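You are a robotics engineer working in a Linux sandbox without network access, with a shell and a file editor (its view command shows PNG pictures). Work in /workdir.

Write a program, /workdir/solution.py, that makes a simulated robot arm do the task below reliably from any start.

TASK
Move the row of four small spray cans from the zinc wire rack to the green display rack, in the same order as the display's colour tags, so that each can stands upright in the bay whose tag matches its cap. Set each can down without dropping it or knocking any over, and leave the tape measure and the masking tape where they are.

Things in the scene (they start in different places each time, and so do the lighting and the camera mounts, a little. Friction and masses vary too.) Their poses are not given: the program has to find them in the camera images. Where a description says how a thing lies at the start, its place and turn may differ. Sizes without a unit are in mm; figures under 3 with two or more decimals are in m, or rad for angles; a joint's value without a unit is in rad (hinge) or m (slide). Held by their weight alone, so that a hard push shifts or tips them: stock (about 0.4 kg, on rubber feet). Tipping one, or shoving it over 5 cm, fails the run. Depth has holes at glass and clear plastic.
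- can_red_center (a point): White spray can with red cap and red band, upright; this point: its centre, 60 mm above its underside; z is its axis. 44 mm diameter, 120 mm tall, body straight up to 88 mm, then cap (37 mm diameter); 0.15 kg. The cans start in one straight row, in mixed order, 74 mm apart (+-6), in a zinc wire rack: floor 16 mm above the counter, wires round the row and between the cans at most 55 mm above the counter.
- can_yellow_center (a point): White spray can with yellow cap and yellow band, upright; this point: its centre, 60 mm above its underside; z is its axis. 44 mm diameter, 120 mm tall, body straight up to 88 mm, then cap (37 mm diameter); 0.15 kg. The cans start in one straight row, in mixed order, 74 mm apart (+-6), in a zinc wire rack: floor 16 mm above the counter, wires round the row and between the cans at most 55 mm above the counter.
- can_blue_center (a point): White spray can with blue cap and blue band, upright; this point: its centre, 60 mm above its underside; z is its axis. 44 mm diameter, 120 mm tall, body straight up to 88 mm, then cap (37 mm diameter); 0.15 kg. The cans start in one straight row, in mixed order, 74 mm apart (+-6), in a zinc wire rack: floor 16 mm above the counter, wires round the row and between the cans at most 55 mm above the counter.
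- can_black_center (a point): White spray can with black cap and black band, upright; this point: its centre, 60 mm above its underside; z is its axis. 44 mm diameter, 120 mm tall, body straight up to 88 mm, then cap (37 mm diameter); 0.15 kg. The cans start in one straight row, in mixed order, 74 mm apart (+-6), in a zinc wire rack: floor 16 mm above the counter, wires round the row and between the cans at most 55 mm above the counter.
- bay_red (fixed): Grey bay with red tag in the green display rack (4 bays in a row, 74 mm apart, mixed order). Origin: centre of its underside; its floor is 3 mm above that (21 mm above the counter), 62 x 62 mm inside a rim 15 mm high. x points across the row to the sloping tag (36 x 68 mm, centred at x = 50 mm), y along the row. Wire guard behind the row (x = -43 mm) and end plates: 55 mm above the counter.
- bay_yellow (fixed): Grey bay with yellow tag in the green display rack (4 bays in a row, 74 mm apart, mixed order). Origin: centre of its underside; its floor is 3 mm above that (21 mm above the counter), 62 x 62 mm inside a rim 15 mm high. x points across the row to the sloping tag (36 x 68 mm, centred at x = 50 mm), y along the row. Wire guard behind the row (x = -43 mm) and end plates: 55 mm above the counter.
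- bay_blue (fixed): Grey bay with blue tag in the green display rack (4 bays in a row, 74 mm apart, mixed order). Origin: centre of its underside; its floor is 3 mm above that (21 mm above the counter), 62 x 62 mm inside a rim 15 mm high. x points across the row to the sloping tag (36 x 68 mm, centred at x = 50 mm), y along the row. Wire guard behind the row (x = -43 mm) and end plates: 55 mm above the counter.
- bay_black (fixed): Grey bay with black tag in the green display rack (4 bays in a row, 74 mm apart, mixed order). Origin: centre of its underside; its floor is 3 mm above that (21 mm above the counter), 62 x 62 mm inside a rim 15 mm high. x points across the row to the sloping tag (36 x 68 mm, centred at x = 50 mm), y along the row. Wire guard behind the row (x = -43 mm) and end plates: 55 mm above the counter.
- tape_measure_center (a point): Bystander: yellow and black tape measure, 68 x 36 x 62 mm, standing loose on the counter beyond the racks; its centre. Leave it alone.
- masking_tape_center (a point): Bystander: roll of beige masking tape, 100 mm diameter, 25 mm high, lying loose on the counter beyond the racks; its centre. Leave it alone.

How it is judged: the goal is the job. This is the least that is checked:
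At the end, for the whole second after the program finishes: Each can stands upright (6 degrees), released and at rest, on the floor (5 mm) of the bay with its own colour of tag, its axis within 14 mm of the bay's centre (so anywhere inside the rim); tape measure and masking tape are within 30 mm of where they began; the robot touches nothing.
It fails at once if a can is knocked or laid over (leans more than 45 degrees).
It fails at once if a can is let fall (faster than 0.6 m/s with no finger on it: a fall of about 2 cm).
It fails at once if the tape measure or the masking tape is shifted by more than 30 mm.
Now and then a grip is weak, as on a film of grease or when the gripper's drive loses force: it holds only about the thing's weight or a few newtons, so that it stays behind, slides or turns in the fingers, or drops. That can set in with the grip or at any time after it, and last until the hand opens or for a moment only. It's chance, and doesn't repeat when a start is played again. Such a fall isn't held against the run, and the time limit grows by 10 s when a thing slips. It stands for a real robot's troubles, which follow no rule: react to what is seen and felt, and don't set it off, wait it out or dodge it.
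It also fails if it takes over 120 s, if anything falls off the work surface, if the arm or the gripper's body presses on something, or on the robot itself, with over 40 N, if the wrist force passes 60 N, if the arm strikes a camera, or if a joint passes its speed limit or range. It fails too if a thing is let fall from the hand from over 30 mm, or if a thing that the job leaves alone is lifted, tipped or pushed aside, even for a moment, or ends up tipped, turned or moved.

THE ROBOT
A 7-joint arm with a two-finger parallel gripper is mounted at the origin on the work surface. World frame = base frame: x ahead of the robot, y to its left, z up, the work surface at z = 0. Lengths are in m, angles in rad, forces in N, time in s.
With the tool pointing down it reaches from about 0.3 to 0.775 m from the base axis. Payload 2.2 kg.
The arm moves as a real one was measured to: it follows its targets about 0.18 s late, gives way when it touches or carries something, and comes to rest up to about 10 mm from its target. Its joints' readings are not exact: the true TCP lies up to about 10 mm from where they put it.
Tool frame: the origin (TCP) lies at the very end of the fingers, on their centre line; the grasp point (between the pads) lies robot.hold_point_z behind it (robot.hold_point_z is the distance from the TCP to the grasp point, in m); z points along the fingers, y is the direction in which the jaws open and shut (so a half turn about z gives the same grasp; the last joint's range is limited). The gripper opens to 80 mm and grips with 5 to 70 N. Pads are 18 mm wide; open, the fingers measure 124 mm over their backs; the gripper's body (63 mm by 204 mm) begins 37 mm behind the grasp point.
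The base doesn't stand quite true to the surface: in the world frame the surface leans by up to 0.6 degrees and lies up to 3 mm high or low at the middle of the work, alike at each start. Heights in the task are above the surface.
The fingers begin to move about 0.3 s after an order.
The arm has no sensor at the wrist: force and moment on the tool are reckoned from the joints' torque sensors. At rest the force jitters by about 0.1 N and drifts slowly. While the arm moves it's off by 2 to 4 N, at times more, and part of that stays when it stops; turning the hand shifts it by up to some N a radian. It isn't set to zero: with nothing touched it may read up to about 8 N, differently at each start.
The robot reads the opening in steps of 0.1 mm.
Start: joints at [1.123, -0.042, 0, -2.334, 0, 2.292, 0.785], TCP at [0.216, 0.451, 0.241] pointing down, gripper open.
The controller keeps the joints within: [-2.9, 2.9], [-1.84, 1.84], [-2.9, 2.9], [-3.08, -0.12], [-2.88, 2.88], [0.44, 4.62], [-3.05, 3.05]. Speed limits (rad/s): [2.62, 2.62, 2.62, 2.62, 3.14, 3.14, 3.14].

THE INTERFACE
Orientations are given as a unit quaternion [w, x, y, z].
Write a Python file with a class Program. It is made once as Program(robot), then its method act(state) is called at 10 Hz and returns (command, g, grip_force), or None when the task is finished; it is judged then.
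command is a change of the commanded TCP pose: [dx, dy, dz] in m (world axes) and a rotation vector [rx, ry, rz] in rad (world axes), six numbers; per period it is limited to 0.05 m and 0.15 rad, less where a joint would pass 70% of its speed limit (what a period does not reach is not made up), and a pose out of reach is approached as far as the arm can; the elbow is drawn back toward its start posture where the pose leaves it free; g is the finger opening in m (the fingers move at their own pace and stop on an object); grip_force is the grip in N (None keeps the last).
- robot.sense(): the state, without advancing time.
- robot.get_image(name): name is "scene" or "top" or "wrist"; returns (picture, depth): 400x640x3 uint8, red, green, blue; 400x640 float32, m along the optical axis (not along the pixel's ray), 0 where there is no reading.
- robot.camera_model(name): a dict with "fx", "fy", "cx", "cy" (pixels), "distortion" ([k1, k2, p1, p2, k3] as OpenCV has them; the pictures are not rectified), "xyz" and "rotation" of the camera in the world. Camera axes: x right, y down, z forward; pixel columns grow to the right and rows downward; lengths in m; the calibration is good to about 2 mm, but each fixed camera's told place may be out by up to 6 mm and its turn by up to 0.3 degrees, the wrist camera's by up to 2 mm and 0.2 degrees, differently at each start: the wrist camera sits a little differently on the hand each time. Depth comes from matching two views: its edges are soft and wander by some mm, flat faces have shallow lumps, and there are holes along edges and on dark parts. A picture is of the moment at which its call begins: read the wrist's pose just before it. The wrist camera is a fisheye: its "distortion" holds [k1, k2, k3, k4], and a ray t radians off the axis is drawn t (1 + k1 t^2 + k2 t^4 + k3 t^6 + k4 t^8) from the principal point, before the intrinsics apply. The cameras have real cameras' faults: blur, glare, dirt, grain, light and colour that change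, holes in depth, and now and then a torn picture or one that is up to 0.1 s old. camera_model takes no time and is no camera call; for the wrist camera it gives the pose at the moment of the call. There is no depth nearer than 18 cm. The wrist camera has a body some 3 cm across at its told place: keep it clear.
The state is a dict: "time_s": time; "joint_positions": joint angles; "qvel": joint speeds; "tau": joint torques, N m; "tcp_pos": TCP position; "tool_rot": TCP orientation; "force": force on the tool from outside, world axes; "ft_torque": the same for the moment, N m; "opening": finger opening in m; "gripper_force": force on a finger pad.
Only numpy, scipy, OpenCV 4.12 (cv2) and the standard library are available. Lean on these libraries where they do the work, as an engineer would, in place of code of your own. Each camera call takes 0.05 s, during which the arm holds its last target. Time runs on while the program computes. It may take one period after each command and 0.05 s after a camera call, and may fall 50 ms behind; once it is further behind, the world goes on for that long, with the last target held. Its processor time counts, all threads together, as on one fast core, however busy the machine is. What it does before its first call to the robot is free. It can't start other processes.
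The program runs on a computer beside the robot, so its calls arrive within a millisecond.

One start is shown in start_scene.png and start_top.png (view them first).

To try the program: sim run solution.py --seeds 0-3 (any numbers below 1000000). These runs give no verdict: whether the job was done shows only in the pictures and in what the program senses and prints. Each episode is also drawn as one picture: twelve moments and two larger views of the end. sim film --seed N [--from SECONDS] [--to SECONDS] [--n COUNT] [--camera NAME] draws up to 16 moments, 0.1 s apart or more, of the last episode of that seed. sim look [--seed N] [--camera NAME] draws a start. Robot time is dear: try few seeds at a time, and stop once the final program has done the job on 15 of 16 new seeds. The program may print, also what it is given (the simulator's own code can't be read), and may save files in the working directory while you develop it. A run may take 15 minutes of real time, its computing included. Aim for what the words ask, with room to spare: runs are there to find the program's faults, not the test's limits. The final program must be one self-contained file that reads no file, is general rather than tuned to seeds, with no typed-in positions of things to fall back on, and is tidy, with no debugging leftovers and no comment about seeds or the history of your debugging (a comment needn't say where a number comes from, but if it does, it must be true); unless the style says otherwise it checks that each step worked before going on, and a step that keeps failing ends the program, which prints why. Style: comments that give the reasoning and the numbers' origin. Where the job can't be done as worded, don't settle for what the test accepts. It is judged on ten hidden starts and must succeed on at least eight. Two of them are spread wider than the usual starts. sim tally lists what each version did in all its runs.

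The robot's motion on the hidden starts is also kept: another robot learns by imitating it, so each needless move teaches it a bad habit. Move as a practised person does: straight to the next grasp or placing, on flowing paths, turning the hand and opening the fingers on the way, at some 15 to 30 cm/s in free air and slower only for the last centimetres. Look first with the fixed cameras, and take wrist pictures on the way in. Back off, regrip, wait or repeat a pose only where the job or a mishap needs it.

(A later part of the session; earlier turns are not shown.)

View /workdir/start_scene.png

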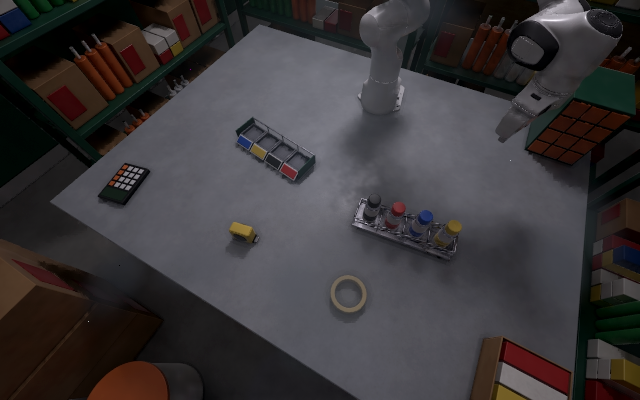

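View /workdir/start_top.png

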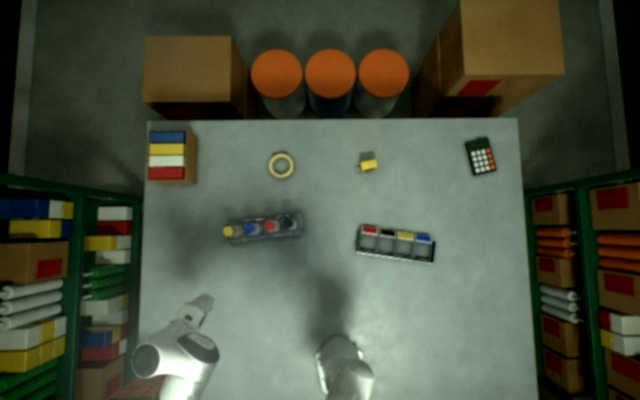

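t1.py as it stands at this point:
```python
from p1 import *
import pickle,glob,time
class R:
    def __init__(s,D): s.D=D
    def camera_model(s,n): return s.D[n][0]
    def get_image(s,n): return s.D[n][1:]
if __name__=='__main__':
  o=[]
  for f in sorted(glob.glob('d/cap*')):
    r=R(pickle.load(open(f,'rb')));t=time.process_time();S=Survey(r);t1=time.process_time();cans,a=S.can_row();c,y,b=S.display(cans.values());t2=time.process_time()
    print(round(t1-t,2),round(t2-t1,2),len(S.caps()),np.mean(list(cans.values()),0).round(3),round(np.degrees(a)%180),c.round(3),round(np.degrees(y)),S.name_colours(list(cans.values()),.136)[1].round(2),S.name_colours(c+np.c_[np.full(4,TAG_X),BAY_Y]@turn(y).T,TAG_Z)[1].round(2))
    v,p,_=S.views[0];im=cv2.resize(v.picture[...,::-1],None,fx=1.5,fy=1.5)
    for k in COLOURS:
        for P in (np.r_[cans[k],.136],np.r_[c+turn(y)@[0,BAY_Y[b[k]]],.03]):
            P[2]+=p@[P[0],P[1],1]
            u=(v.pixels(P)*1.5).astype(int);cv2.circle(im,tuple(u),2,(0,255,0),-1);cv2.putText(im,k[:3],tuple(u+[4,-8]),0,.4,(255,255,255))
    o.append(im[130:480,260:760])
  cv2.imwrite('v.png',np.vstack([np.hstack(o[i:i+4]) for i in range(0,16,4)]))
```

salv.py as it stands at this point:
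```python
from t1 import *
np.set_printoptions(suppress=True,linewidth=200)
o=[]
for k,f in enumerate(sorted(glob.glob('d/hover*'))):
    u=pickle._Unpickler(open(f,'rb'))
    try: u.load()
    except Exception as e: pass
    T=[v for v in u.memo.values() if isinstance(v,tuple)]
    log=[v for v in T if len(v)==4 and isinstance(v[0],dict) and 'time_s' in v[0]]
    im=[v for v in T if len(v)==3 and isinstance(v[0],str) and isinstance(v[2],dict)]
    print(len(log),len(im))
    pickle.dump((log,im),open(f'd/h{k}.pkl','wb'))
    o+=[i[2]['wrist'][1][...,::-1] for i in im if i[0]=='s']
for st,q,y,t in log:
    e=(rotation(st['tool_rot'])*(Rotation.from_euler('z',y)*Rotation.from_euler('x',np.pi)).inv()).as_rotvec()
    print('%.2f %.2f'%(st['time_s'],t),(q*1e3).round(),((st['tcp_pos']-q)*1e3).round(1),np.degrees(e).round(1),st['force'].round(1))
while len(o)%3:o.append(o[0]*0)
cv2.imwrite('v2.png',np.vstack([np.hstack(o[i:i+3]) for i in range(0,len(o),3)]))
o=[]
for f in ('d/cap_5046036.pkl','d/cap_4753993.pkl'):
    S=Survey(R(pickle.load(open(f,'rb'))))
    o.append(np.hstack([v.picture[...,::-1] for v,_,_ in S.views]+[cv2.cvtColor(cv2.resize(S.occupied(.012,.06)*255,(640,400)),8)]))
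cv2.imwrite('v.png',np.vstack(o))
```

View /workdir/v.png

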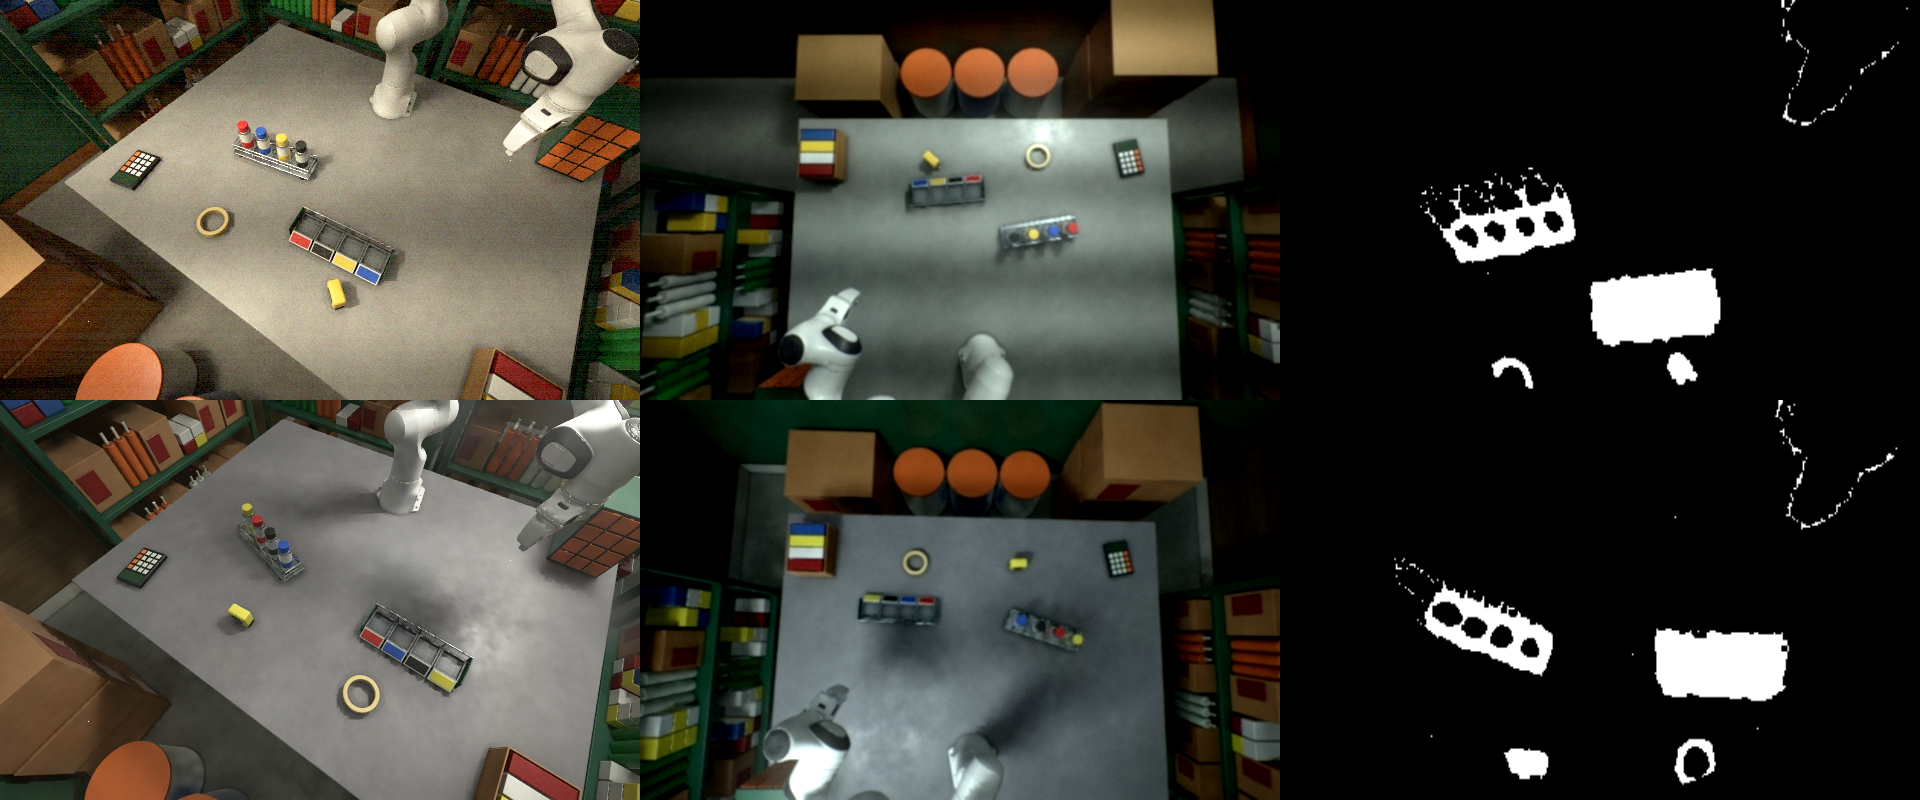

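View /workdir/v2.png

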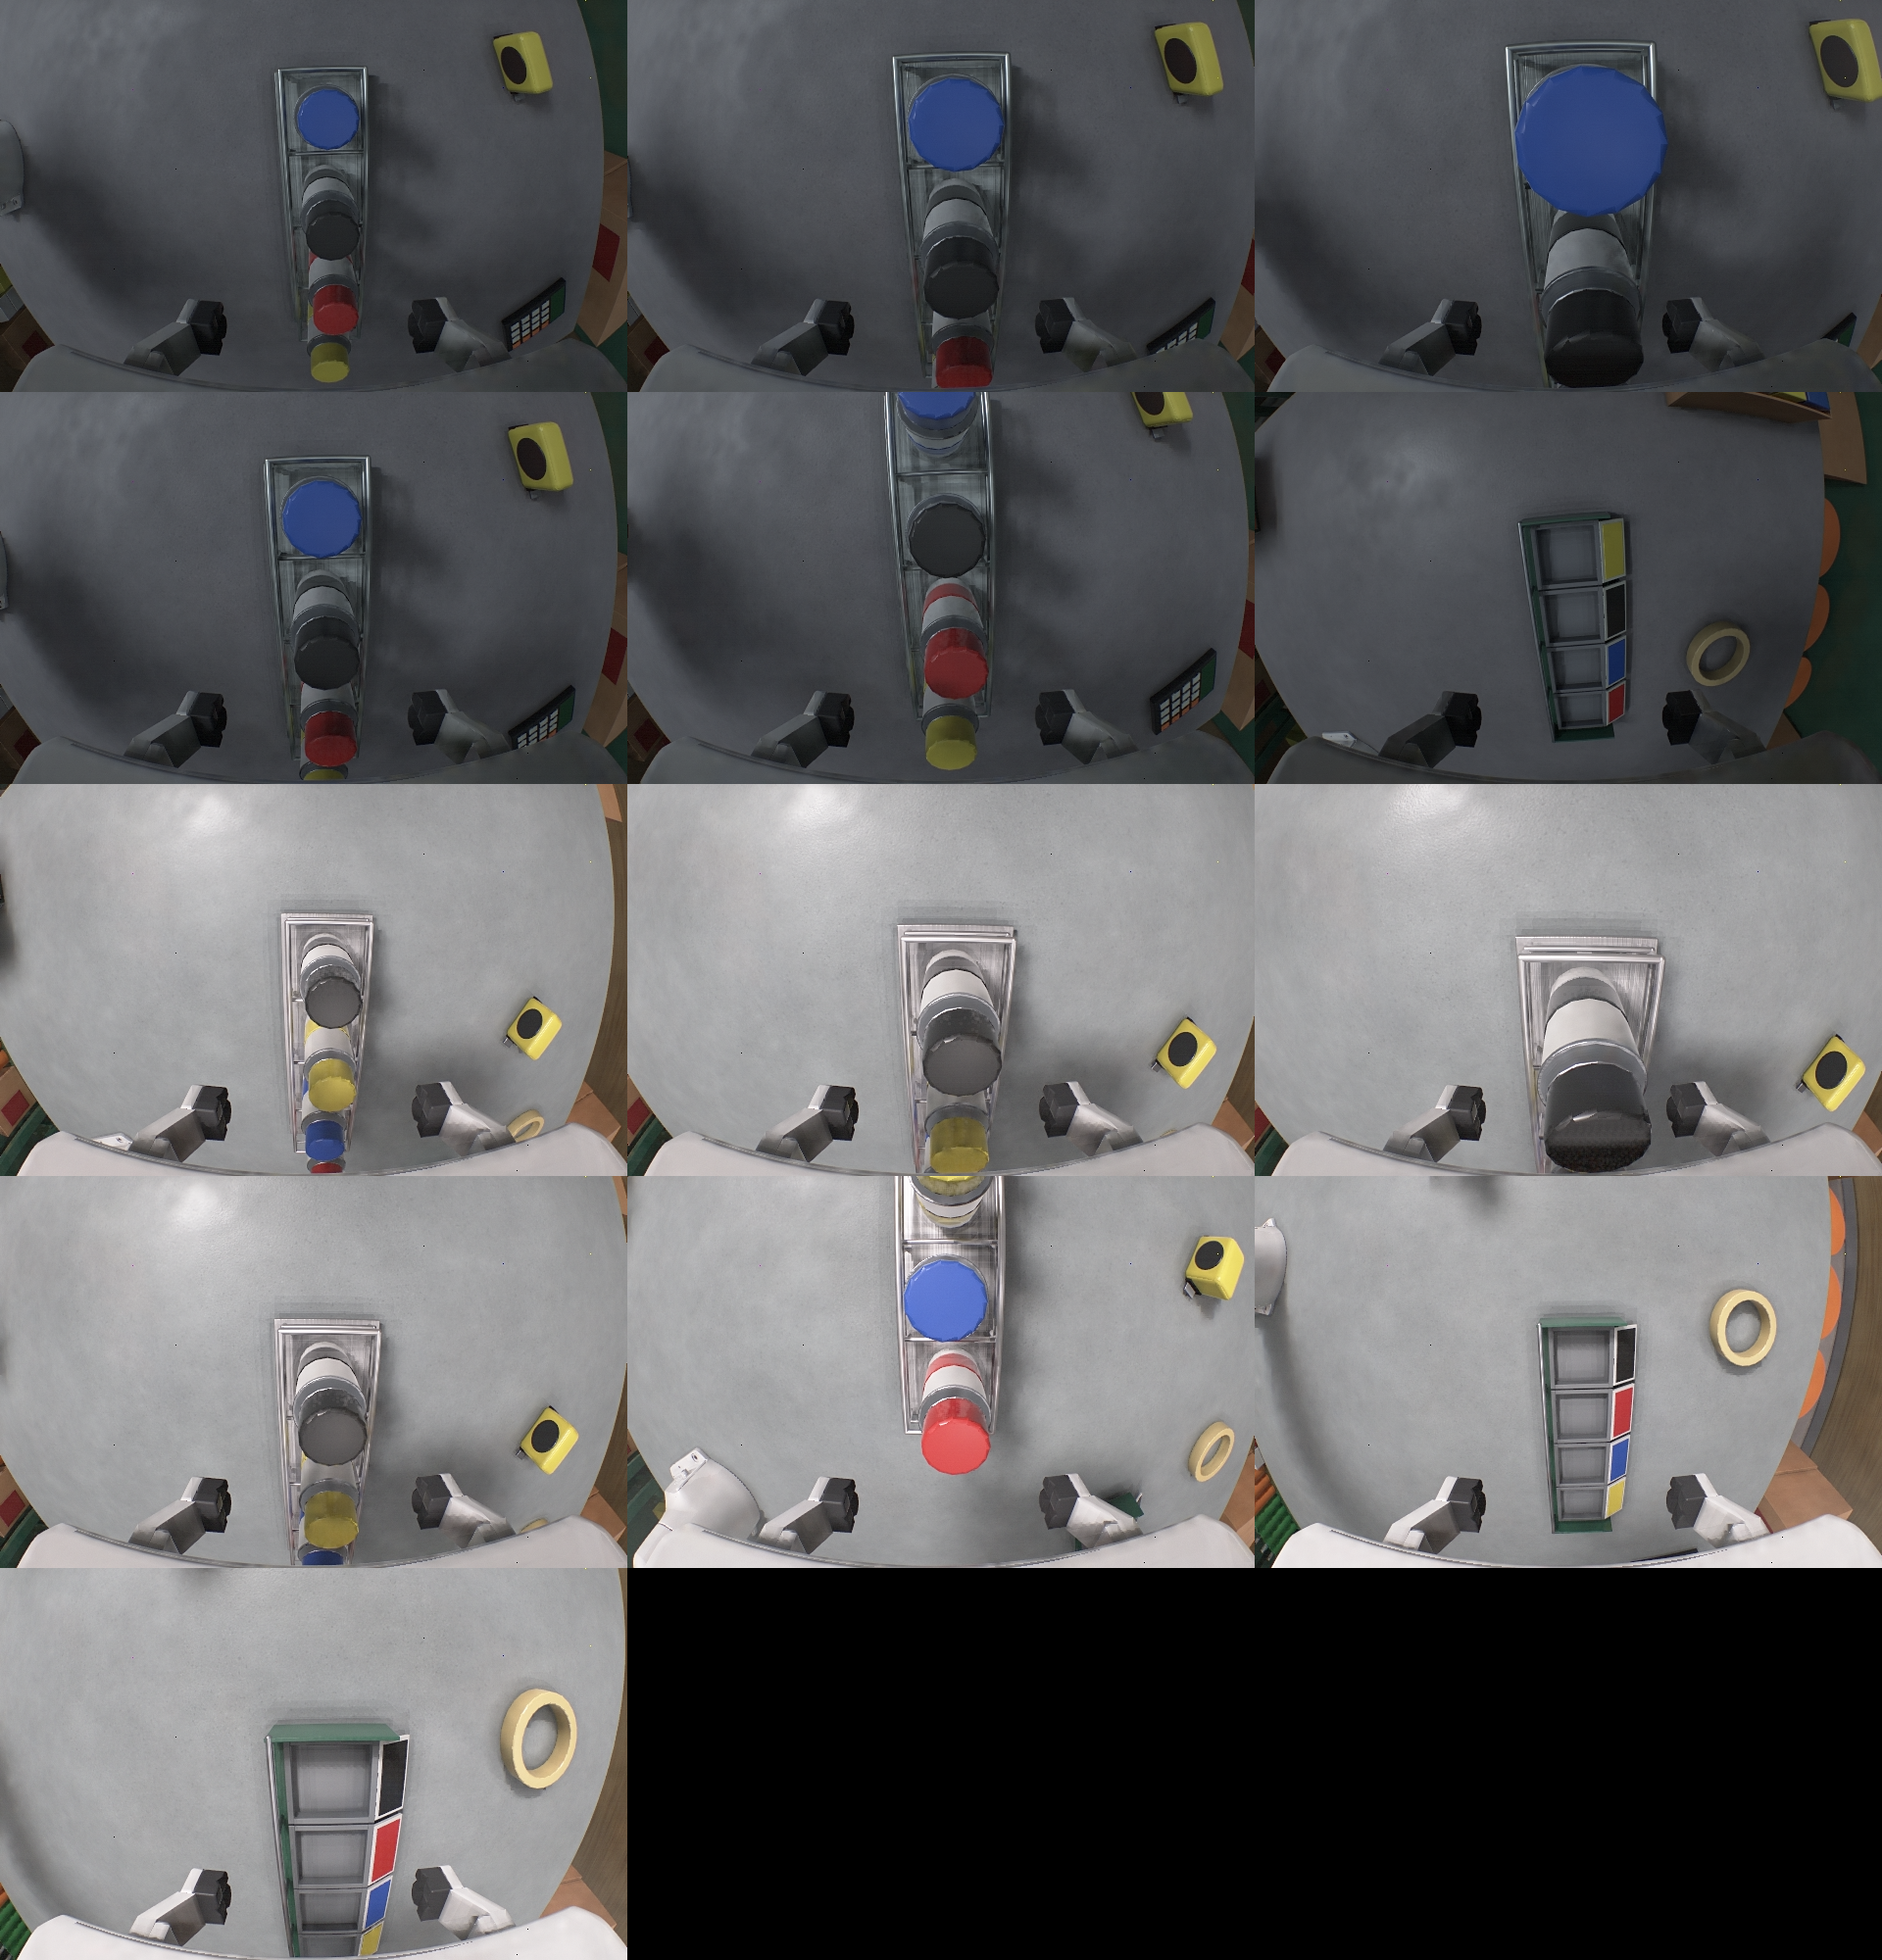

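```bash
cd /workdir; rm d/hover_*; cat > t2.py <<'E'
from t1 import *
from scipy.optimize import nnls
np.set_printoptions(suppress=True,linewidth=200)
H=[pickle.load(open(f'd/h{k}.pkl','rb')) for k in (0,1)]
log=H[1][0]
ts=[0];cs=[log[0][0]['tcp_pos']]
for st,q,y,t in log: ts+=[t,t+.1];cs+=[cs[-1],q]
cs=np.array(cs);T=np.array([l[0]['time_s'] for l in log]);P=np.array([l[0]['tcp_pos'] for l in log])
lags=np.arange(0,.5,.05)
for a in range(3):
    A=np.stack([np.interp(T-l,ts,cs[:,a]) for l in lags],1);w=nnls(np.diff(A,axis=0),np.diff(P[:,a]))[0];print(w.round(2),w.sum(),w@lags/w.sum())
o=[]
for log,im in H:
    for tag,st,D in im:
        v=View(R(D),'wrist');p=v.cloud(6);p=p[np.linalg.norm(p[:,:2]-st['tcp_pos'][:2],axis=1)<.25];pl=fit_counter(p)
        if tag=='s':
            M=rotation(st['tool_rot']).as_matrix()
            print(tag,st['tcp_pos'].round(3),len(p),pl[:2].round(4),round(1e3*pl@np.r_[st['tcp_pos'][:2],1],1),((v.origin-st['tcp_pos'])@M).round(4))
S=[i for i in H[1][1] if i[0]=='s']
o=[cv2.resize(S[k][2]['wrist'][1][140:400,230:430,::-1],None,fx=3,fy=3,interpolation=cv2.INTER_CUBIC) for k in (2,4,6)]
o.append(cv2.resize(pickle.load(open('d/cap_4760091.pkl','rb'))['wrist'][1][160:290,510:610,::-1],None,fx=6,fy=6,interpolation=cv2.INTER_CUBIC))
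cv2.imwrite('v.png',np.vstack([np.hstack(o[:2]),np.hstack(o[2:])]))
E
python3 t2.py
```

View /workdir/v.png

```text
[0.   0.   0.21 0.   0.45 0.   0.23 0.08 0.   0.  ] 0.9729784731331094 0.2148976955316299
[0.   0.   0.27 0.   0.48 0.25 0.   0.   0.   0.  ] 1.0044188160560092 0.18515914531843647
[0.04 0.   0.   0.05 0.46 0.3  0.11 0.07 0.   0.  ] 1.0334466255493957 0.22544544294837834
s [ 0.497 -0.248  0.22 ] 2810 [ 0.0116 -0.0111] 5.8 [ 0.0832 -0.0037 -0.0923]
s [ 0.5   -0.25   0.159] 2819 [ 0.0122 -0.0098] 5.7 [ 0.0832 -0.0037 -0.0923]
s [ 0.5   -0.25   0.115] 1444 [ 0.0128 -0.0091] 5.5 [ 0.0832 -0.0037 -0.0923]
s [ 0.502 -0.249  0.181] 2881 [ 0.0119 -0.0107] 5.8 [ 0.0832 -0.0037 -0.0923]
s [ 0.483 -0.312  0.181] 2689 [ 0.0102 -0.0122] 5.4 [ 0.0832 -0.0037 -0.0923]
s [0.566 0.408 0.26 ] 2748 [0.024  0.0075] 12.3 [ 0.0832 -0.0037 -0.0923]
s [0.453 0.332 0.221] 2953 [0.0196 0.0095] 11.0 [ 0.0832 -0.0037 -0.0924]
s [0.458 0.335 0.159] 3181 [0.0187 0.0105] 10.8 [ 0.0832 -0.0037 -0.0923]
s [0.458 0.335 0.115] 1985 [0.0184 0.0117] 10.5 [ 0.0832 -0.0037 -0.0923]
s [0.458 0.337 0.181] 3113 [0.0195 0.0101] 10.9 [ 0.0832 -0.0037 -0.0924]
s [0.415 0.124 0.177] 2671 [0.0183 0.0033] 8.2 [ 0.0832 -0.0037 -0.0923]
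s [ 0.566 -0.154  0.26 ] 2708 [ 0.0137 -0.0102] 7.8 [ 0.0832 -0.0037 -0.0923]
s [ 0.572 -0.156  0.158] 3714 [ 0.0142 -0.0081] 7.4 [ 0.0832 -0.0037 -0.0923]
```

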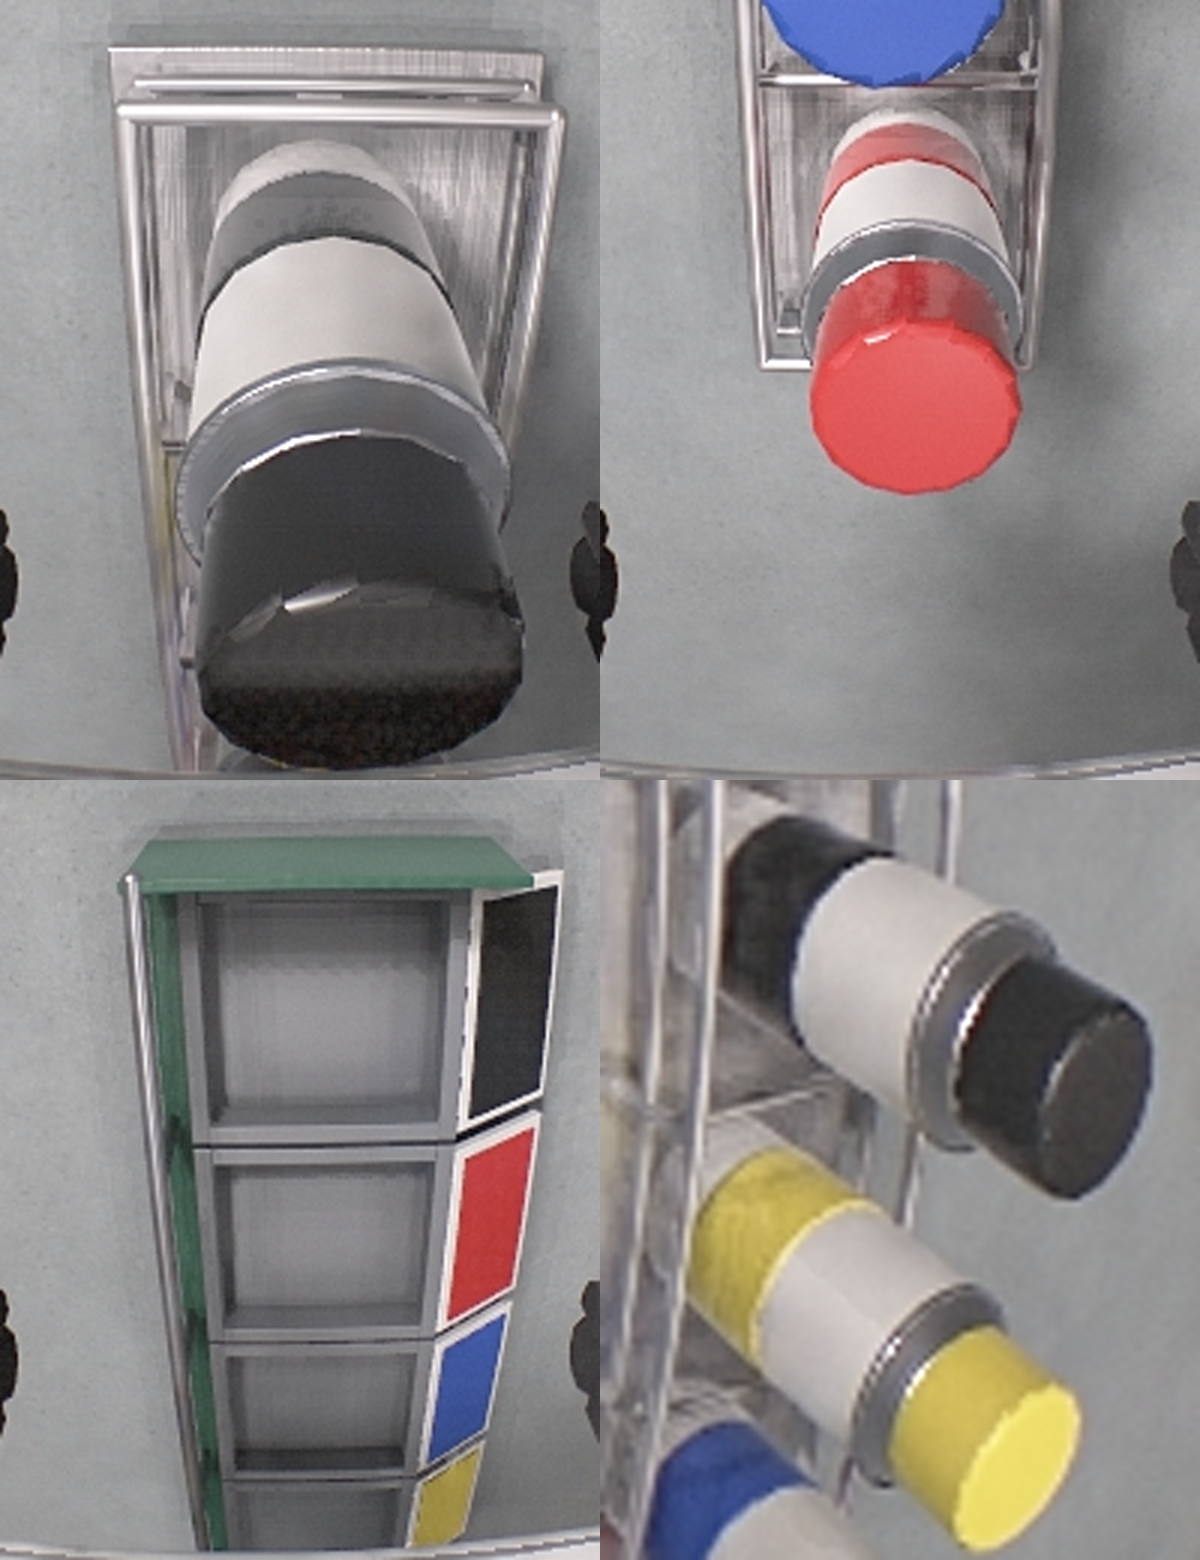

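```bash
cd /workdir; cat > p2.py <<'E'


# ---------------------------------------------------------------------------- edge matching

class Outline:
    """Points on a thing's edges (world), each with the direction of its edge."""

    def __init__(self, view, points, tangents, slide):
        """slide holds the two directions, along the counter, in which the thing may be shifted."""
        steps = np.stack([0 * points, tangents, 0 * points + slide[0], 0 * points + slide[1]])
        uv = view.pixels(points + 0.001 * steps)
        self.uv = uv[0]
        along, *self.per_metre = (uv[1:] - uv[0]) / 0.001
        self.normals = along[:, ::-1] * [-1, 1] / (np.linalg.norm(along, axis=1, keepdims=True) + 1e-9)

    def agreement(self, gradients, shifts):
        """Per shift, point and channel: the soft-normalised gradient across the edge, -1..1."""
        uv = (self.uv + np.tensordot(shifts, self.per_metre, 1)).astype(np.float32)
        gx, gy = (np.atleast_3d(cv2.remap(g, uv, None, cv2.INTER_LINEAR)) for g in gradients)
        normals = self.normals.astype(np.float32)
        return gx * normals[:, :1] + gy * normals[:, 1:]


def edge_field(image, blur):
    """Gradients scaled to a length of at most 1, so that no single bright edge decides a match."""
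    # The square root evens out the grain between dark and bright parts.
    smooth = cv2.GaussianBlur(cv2.sqrt(image.astype(np.float32)), (0, 0), blur)
    gx, gy = cv2.Sobel(smooth, -1, 1, 0), cv2.Sobel(smooth, -1, 0, 1)
    length = cv2.magnitude(gx, gy) + 1.5
    return gx / length, gy / length


def best_shift(score, reach):
    """The shift within +-reach with the highest score: a 1.5 mm grid, then a 0.3 mm one."""
    centre = np.zeros(2)
    for count, step in ((round(reach / 0.0015), 0.0015), (5, 0.0003)):
        shifts = centre + np.mgrid[-count:count + 1, -count:count + 1].reshape(2, -1).T * step
        scores = score(shifts)
        centre = shifts[scores.argmax()]
    return centre, scores.max()


def counter_axes(plane):
    """The small rotation that takes the world's axes to the counter's."""
    return Rotation.from_rotvec([plane[1], -plane[0], 0])


def on_counter(plane, xy):
    return at_height(xy, at_height(xy, 1.0) @ plane)


def match_can(view, plane, xy, floor, reach):
    """Where on the counter, near xy, a can stands on a floor of that height; and the match's score."""
    axes, base = counter_axes(plane).as_matrix(), on_counter(plane, xy)
    dx, dy, _ = (view.origin - base) @ axes
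    points, tangents = [], []
    for radius, height in CAN_RINGS:
        # The top rim shows all round, the lower rings only on the side that faces the camera.
        facing = np.arccos(radius / max(np.hypot(dx, dy), 1.5 * radius))
        span, count = (np.pi, 32) if height == CAN_RINGS[0][1] else (facing, 12)
        angles = np.arctan2(dy, dx) + np.linspace(-span, span, count)
        points.append(at_height(radius * np.c_[np.cos(angles), np.sin(angles)], floor + height))
        tangents.append(at_height(np.c_[-np.sin(angles), np.cos(angles)], 0.0))
    outline = Outline(view, base + np.vstack(points) @ axes.T, np.vstack(tangents), axes.T)
    gradients = edge_field(view.picture, 1.2)
    shift, score = best_shift(lambda shifts: (outline.agreement(gradients, shifts) ** 2).mean((1, 2)), reach)
    return xy + shift, score


def match_tags(view, plane, centre, yaws, reach):
    """The display's centre and yaw at which its tags' edges fit the picture best; and the score."""
    axes, base = counter_axes(plane).as_matrix(), on_counter(plane, centre)
    down_slope = np.array([np.cos(TAG_SLOPE), 0, -np.sin(TAG_SLOPE)])
    corners = np.array([[1, 1], [-1, 1], [-1, -1], [1, -1]]) * TAG_FIELD / 2 @ [down_slope, [0, 1, 0]]
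    sides = np.roll(corners, -1, axis=0) - corners
    border = (corners + np.linspace(0.15, 0.85, 5)[:, None, None] * sides).reshape(-1, 3)
    points = np.vstack([border + [TAG_X, y, TAG_Z] for y in BAY_Y])
    tangents = np.tile(sides / np.linalg.norm(sides, axis=1, keepdims=True), (len(points) // 4, 1))
    # In its darkest channel each of the four colours is darker than the tag's white border.
    red, green, blue = cv2.split(view.picture)
    gradients = edge_field(cv2.min(cv2.min(red, green), blue), 0.8)
    results = []
    for yaw in yaws:
        pose = axes @ Rotation.from_euler("z", yaw).as_matrix()
        outline = Outline(view, base + points @ pose.T, tangents @ pose.T, axes.T)
        shift, score = best_shift(lambda shifts: outline.agreement(gradients, shifts).mean((1, 2)), reach)
        results.append((centre + shift, yaw, score))
    return max(results, key=lambda result: result[2])
E
cat > t3.py <<'E'
from t1 import *
from scipy.optimize import minimize
np.set_printoptions(suppress=True,linewidth=200)
exec(open('p2.py').read())
TAG_SLOPE=.6;TAG_FIELD=np.array([.030,.062]);TAG_Z=.028
CAN_RINGS=[(.0185,.1195)]
H=[pickle.load(open(f'd/h{k}.pkl','rb'))[1] for k in (0,1)]
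Ss=[Survey(R(pickle.load(open(f,'rb')))) for f in ('d/cap_4753993.pkl','d/cap_4760091.pkl')]
def vw(i):
    v=View(R(i[2]),'wrist');p=v.cloud(6);p=p[np.linalg.norm(p[:,:2]-i[1]['tcp_pos'][:2],axis=1)<.25];return v,fit_counter(p)
V=[[vw(i) for i in h if i[0]=='s'] for h in H]
if __name__=='__main__':
    prof={.0185:0,.022:0};hs=np.arange(0,.125,.001)
    for k in (0,1):
        cans=Ss[k].can_row()[0]
        for j in range(5):
            v,pl=V[k][j];xy,s=match_can(v,pl,cans['red' if j==4 else 'black'],.016,.012);print(k,j,xy.round(4),s)
            ax=counter_axes(pl).as_matrix();b=on_counter(pl,xy);g=edge_field(v.picture,1.2);d=v.origin-b;an=np.arctan2(d[1],d[0])+np.linspace(-1.2,1.2,20)
            for r in prof: prof[r]+=np.array([(Outline(v,b+at_height(r*np.c_[np.cos(an),np.sin(an)],.016+h)@ax.T,at_height(np.c_[-np.sin(an),np.cos(an)],0.),ax.T).agreement(g,np.zeros((1,2)))**2).mean() for h in hs])/10
    for r in prof: print(r,[(i,round(float(x),2)) for i,x in enumerate(prof[r]) if x>.15])
    U=[(V[0][5],[.555,.30],-2),(V[1][5],[.58,-.267],5),(V[1][6],[.58,-.267],5)]+[(vw(i),[.58,-.267],5) for i in H[1][-8:-5]]
    U=[(a,)+match_tags(*a,np.array(c),np.radians(y+np.arange(-4,4,.25)),.025) for a,c,y in U];print([u[1:] for u in U])
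    def f(p):
        global TAG_SLOPE,TAG_FIELD,TAG_Z
        TAG_SLOPE=np.radians(p[0]);TAG_FIELD=p[1:3]/1e3;TAG_Z=p[3]/1e3
        return -np.mean([match_tags(*a,c,[y-.003,y,y+.003],.003)[2] for a,c,y,_ in U[:3]])
    for x0 in ([35,30,62,28.],[25,28,60,24.],[42,32,62,32.]):
        r=minimize(f,x0,method='Nelder-Mead',options=dict(maxfev=250));print(r.x,r.fun)
    f(r.x)
    a,c,y,_=U[2];c,y,_=match_tags(*a,c,y+np.arange(-5,6)*.002,.006);v,pl=a
    im=cv2.resize(v.picture[...,::-1],None,fx=4,fy=4,interpolation=2)
    for by in BAY_Y:
      for z,col in ((.036,(0,255,0)),(.021,(255,0,255))):
        P=on_counter(pl,c)+counter_axes(pl).apply(at_height((np.array([[1,1],[-1,1],[-1,-1],[1,-1]])*.031+[0,by])@turn(y).T,z))
        cv2.polylines(im,[np.int32(v.pixels(P)*4+2)],True,col)
    cv2.imwrite('v.png',im[550:,900:1900])
E
OPENBLAS_NUM_THREADS=1 python3 t3.py
```

View /workdir/v.png

```text
0 0 [ 0.5085 -0.257 ] 0.40608755
0 1 [ 0.5079 -0.2549] 0.3551575
0 2 [ 0.5082 -0.2525] 0.3366609
0 3 [ 0.5091 -0.2561] 0.39747813
0 4 [ 0.4879 -0.3277] 0.35280147
1 0 [0.4703 0.3403] 0.5430847
1 1 [0.4691 0.3421] 0.37150264
1 2 [0.4682 0.3424] 0.35705736
1 3 [0.4697 0.3415] 0.4486176
1 4 [0.4223 0.1226] 0.422291
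0.0185 [(0, 0.31), (1, 0.3), (2, 0.28), (3, 0.27), (4, 0.26), (5, 0.26), (6, 0.28), (7, 0.3), (8, 0.34), (9, 0.38), (10, 0.4), (11, 0.43), (12, 0.44), (13, 0.44), (14, 0.43), (15, 0.41), (16, 0.38), (17, 0.34), (18, 0.29), (19, 0.24), (20, 0.19), (21, 0.15), (28, 0.15), (29, 0.16), (30, 0.17), (31, 0.18), (32, 0.19), (33, 0.21), (34, 0.23), (35, 0.25), (36, 0.28), (37, 0.3), (38, 0.33), (39, 0.34), (40, 0.36), (41, 0.39), (42, 0.43), (43, 0.46), (44, 0.49), (45, 0.51), (46, 0.5), (47, 0.45), (48, 0.41), (49, 0.34), (50, 0.26), (51, 0.17), (72, 0.16), (73, 0.18), (74, 0.19), (75, 0.21), (76, 0.24), (77, 0.28), (78, 0.31), (79, 0.33), (80, 0.35), (81, 0.36), (82, 0.35), (83, 0.33), (84, 0.33), (85, 0.34), (86, 0.31), (87, 0.26), (88, 0.21), (96, 0.16), (97, 0.21), (98, 0.22), (99, 0.26), (100, 0.3), (101, 0.33), (102, 0.32), (103, 0.26), (104, 0.2), (105, 0.16), (116, 0.16), (117, 0.17), (118, 0.19), (119, 0.21), (120, 0.24), (121, 0.27), (122, 0.28), (123, 0.31), (124, 0.32)]
0.022 [(0, 0.17), (1, 0.19), (2, 0.22), (3, 0.25), (4, 0.29), (5, 0.32), (6, 0.36), (7, 0.38), (8, 0.4), (9, 0.41), (10, 0.41), (11, 0.4), (12, 0.38), (13, 0.36), (14, 0.33), (15, 0.28), (16, 0.24), (17, 0.19), (18, 0.16), (19, 0.16), (20, 0.2), (21, 0.25), (22, 0.3), (23, 0.35), (24, 0.39), (25, 0.41), (26, 0.42), (27, 0.42), (28, 0.4), (29, 0.38), (30, 0.34), (31, 0.3), (32, 0.25), (33, 0.21), (34, 0.18), (35, 0.16), (45, 0.16), (46, 0.18), (47, 0.2), (48, 0.21), (49, 0.23), (50, 0.24), (51, 0.24), (52, 0.25), (53, 0.31), (54, 0.41), (55, 0.49), (56, 0.54), (57, 0.57), (58, 0.56), (59, 0.53), (60, 0.48), (61, 0.42), (62, 0.35), (63, 0.3), (64, 0.26), (65, 0.24), (66, 0.22), (67, 0.2), (68, 0.19), (69, 0.18), (70, 0.17), (71, 0.16), (72, 0.16), (73, 0.15), (85, 0.17), (86, 0.22), (87, 0.29), (88, 0.35), (89, 0.36), (90, 0.38), (91, 0.34), (92, 0.35), (93, 0.36), (94, 0.36), (95, 0.34), (96, 0.29), (97, 0.25), (98, 0.2), (99, 0.17), (104, 0.15), (105, 0.18), (106, 0.2), (107, 0.21), (108, 0.22),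 (109, 0.22), (110, 0.21), (111, 0.19), (112, 0.17)]
[(array([0.567 , 0.3132]), np.float64(-0.03490658503988659), np.float32(0.6422545)), (array([ 0.5947, -0.2727]), np.float64(0.09599310885968812), np.float32(0.6931735)), (array([ 0.5947, -0.2679]), np.float64(0.09599310885968812), np.float32(0.7093993)), (array([ 0.5947, -0.2688]), np.float64(0.10035643198967395), np.float32(0.7096573)), (array([ 0.5947, -0.2682]), np.float64(0.09599310885968812), np.float32(0.70227826)), (array([ 0.5944, -0.2688]), np.float64(0.10035643198967395), np.float32(0.706677))]
[33.28635225 27.79692537 60.33466354 22.87656284] -0.8668175339698792
[33.42780506 27.71794104 60.35876765 22.85759147] -0.8669485449790955
[35.43171944 28.29766836 67.4393364  27.62577698] -0.7760021686553955
```

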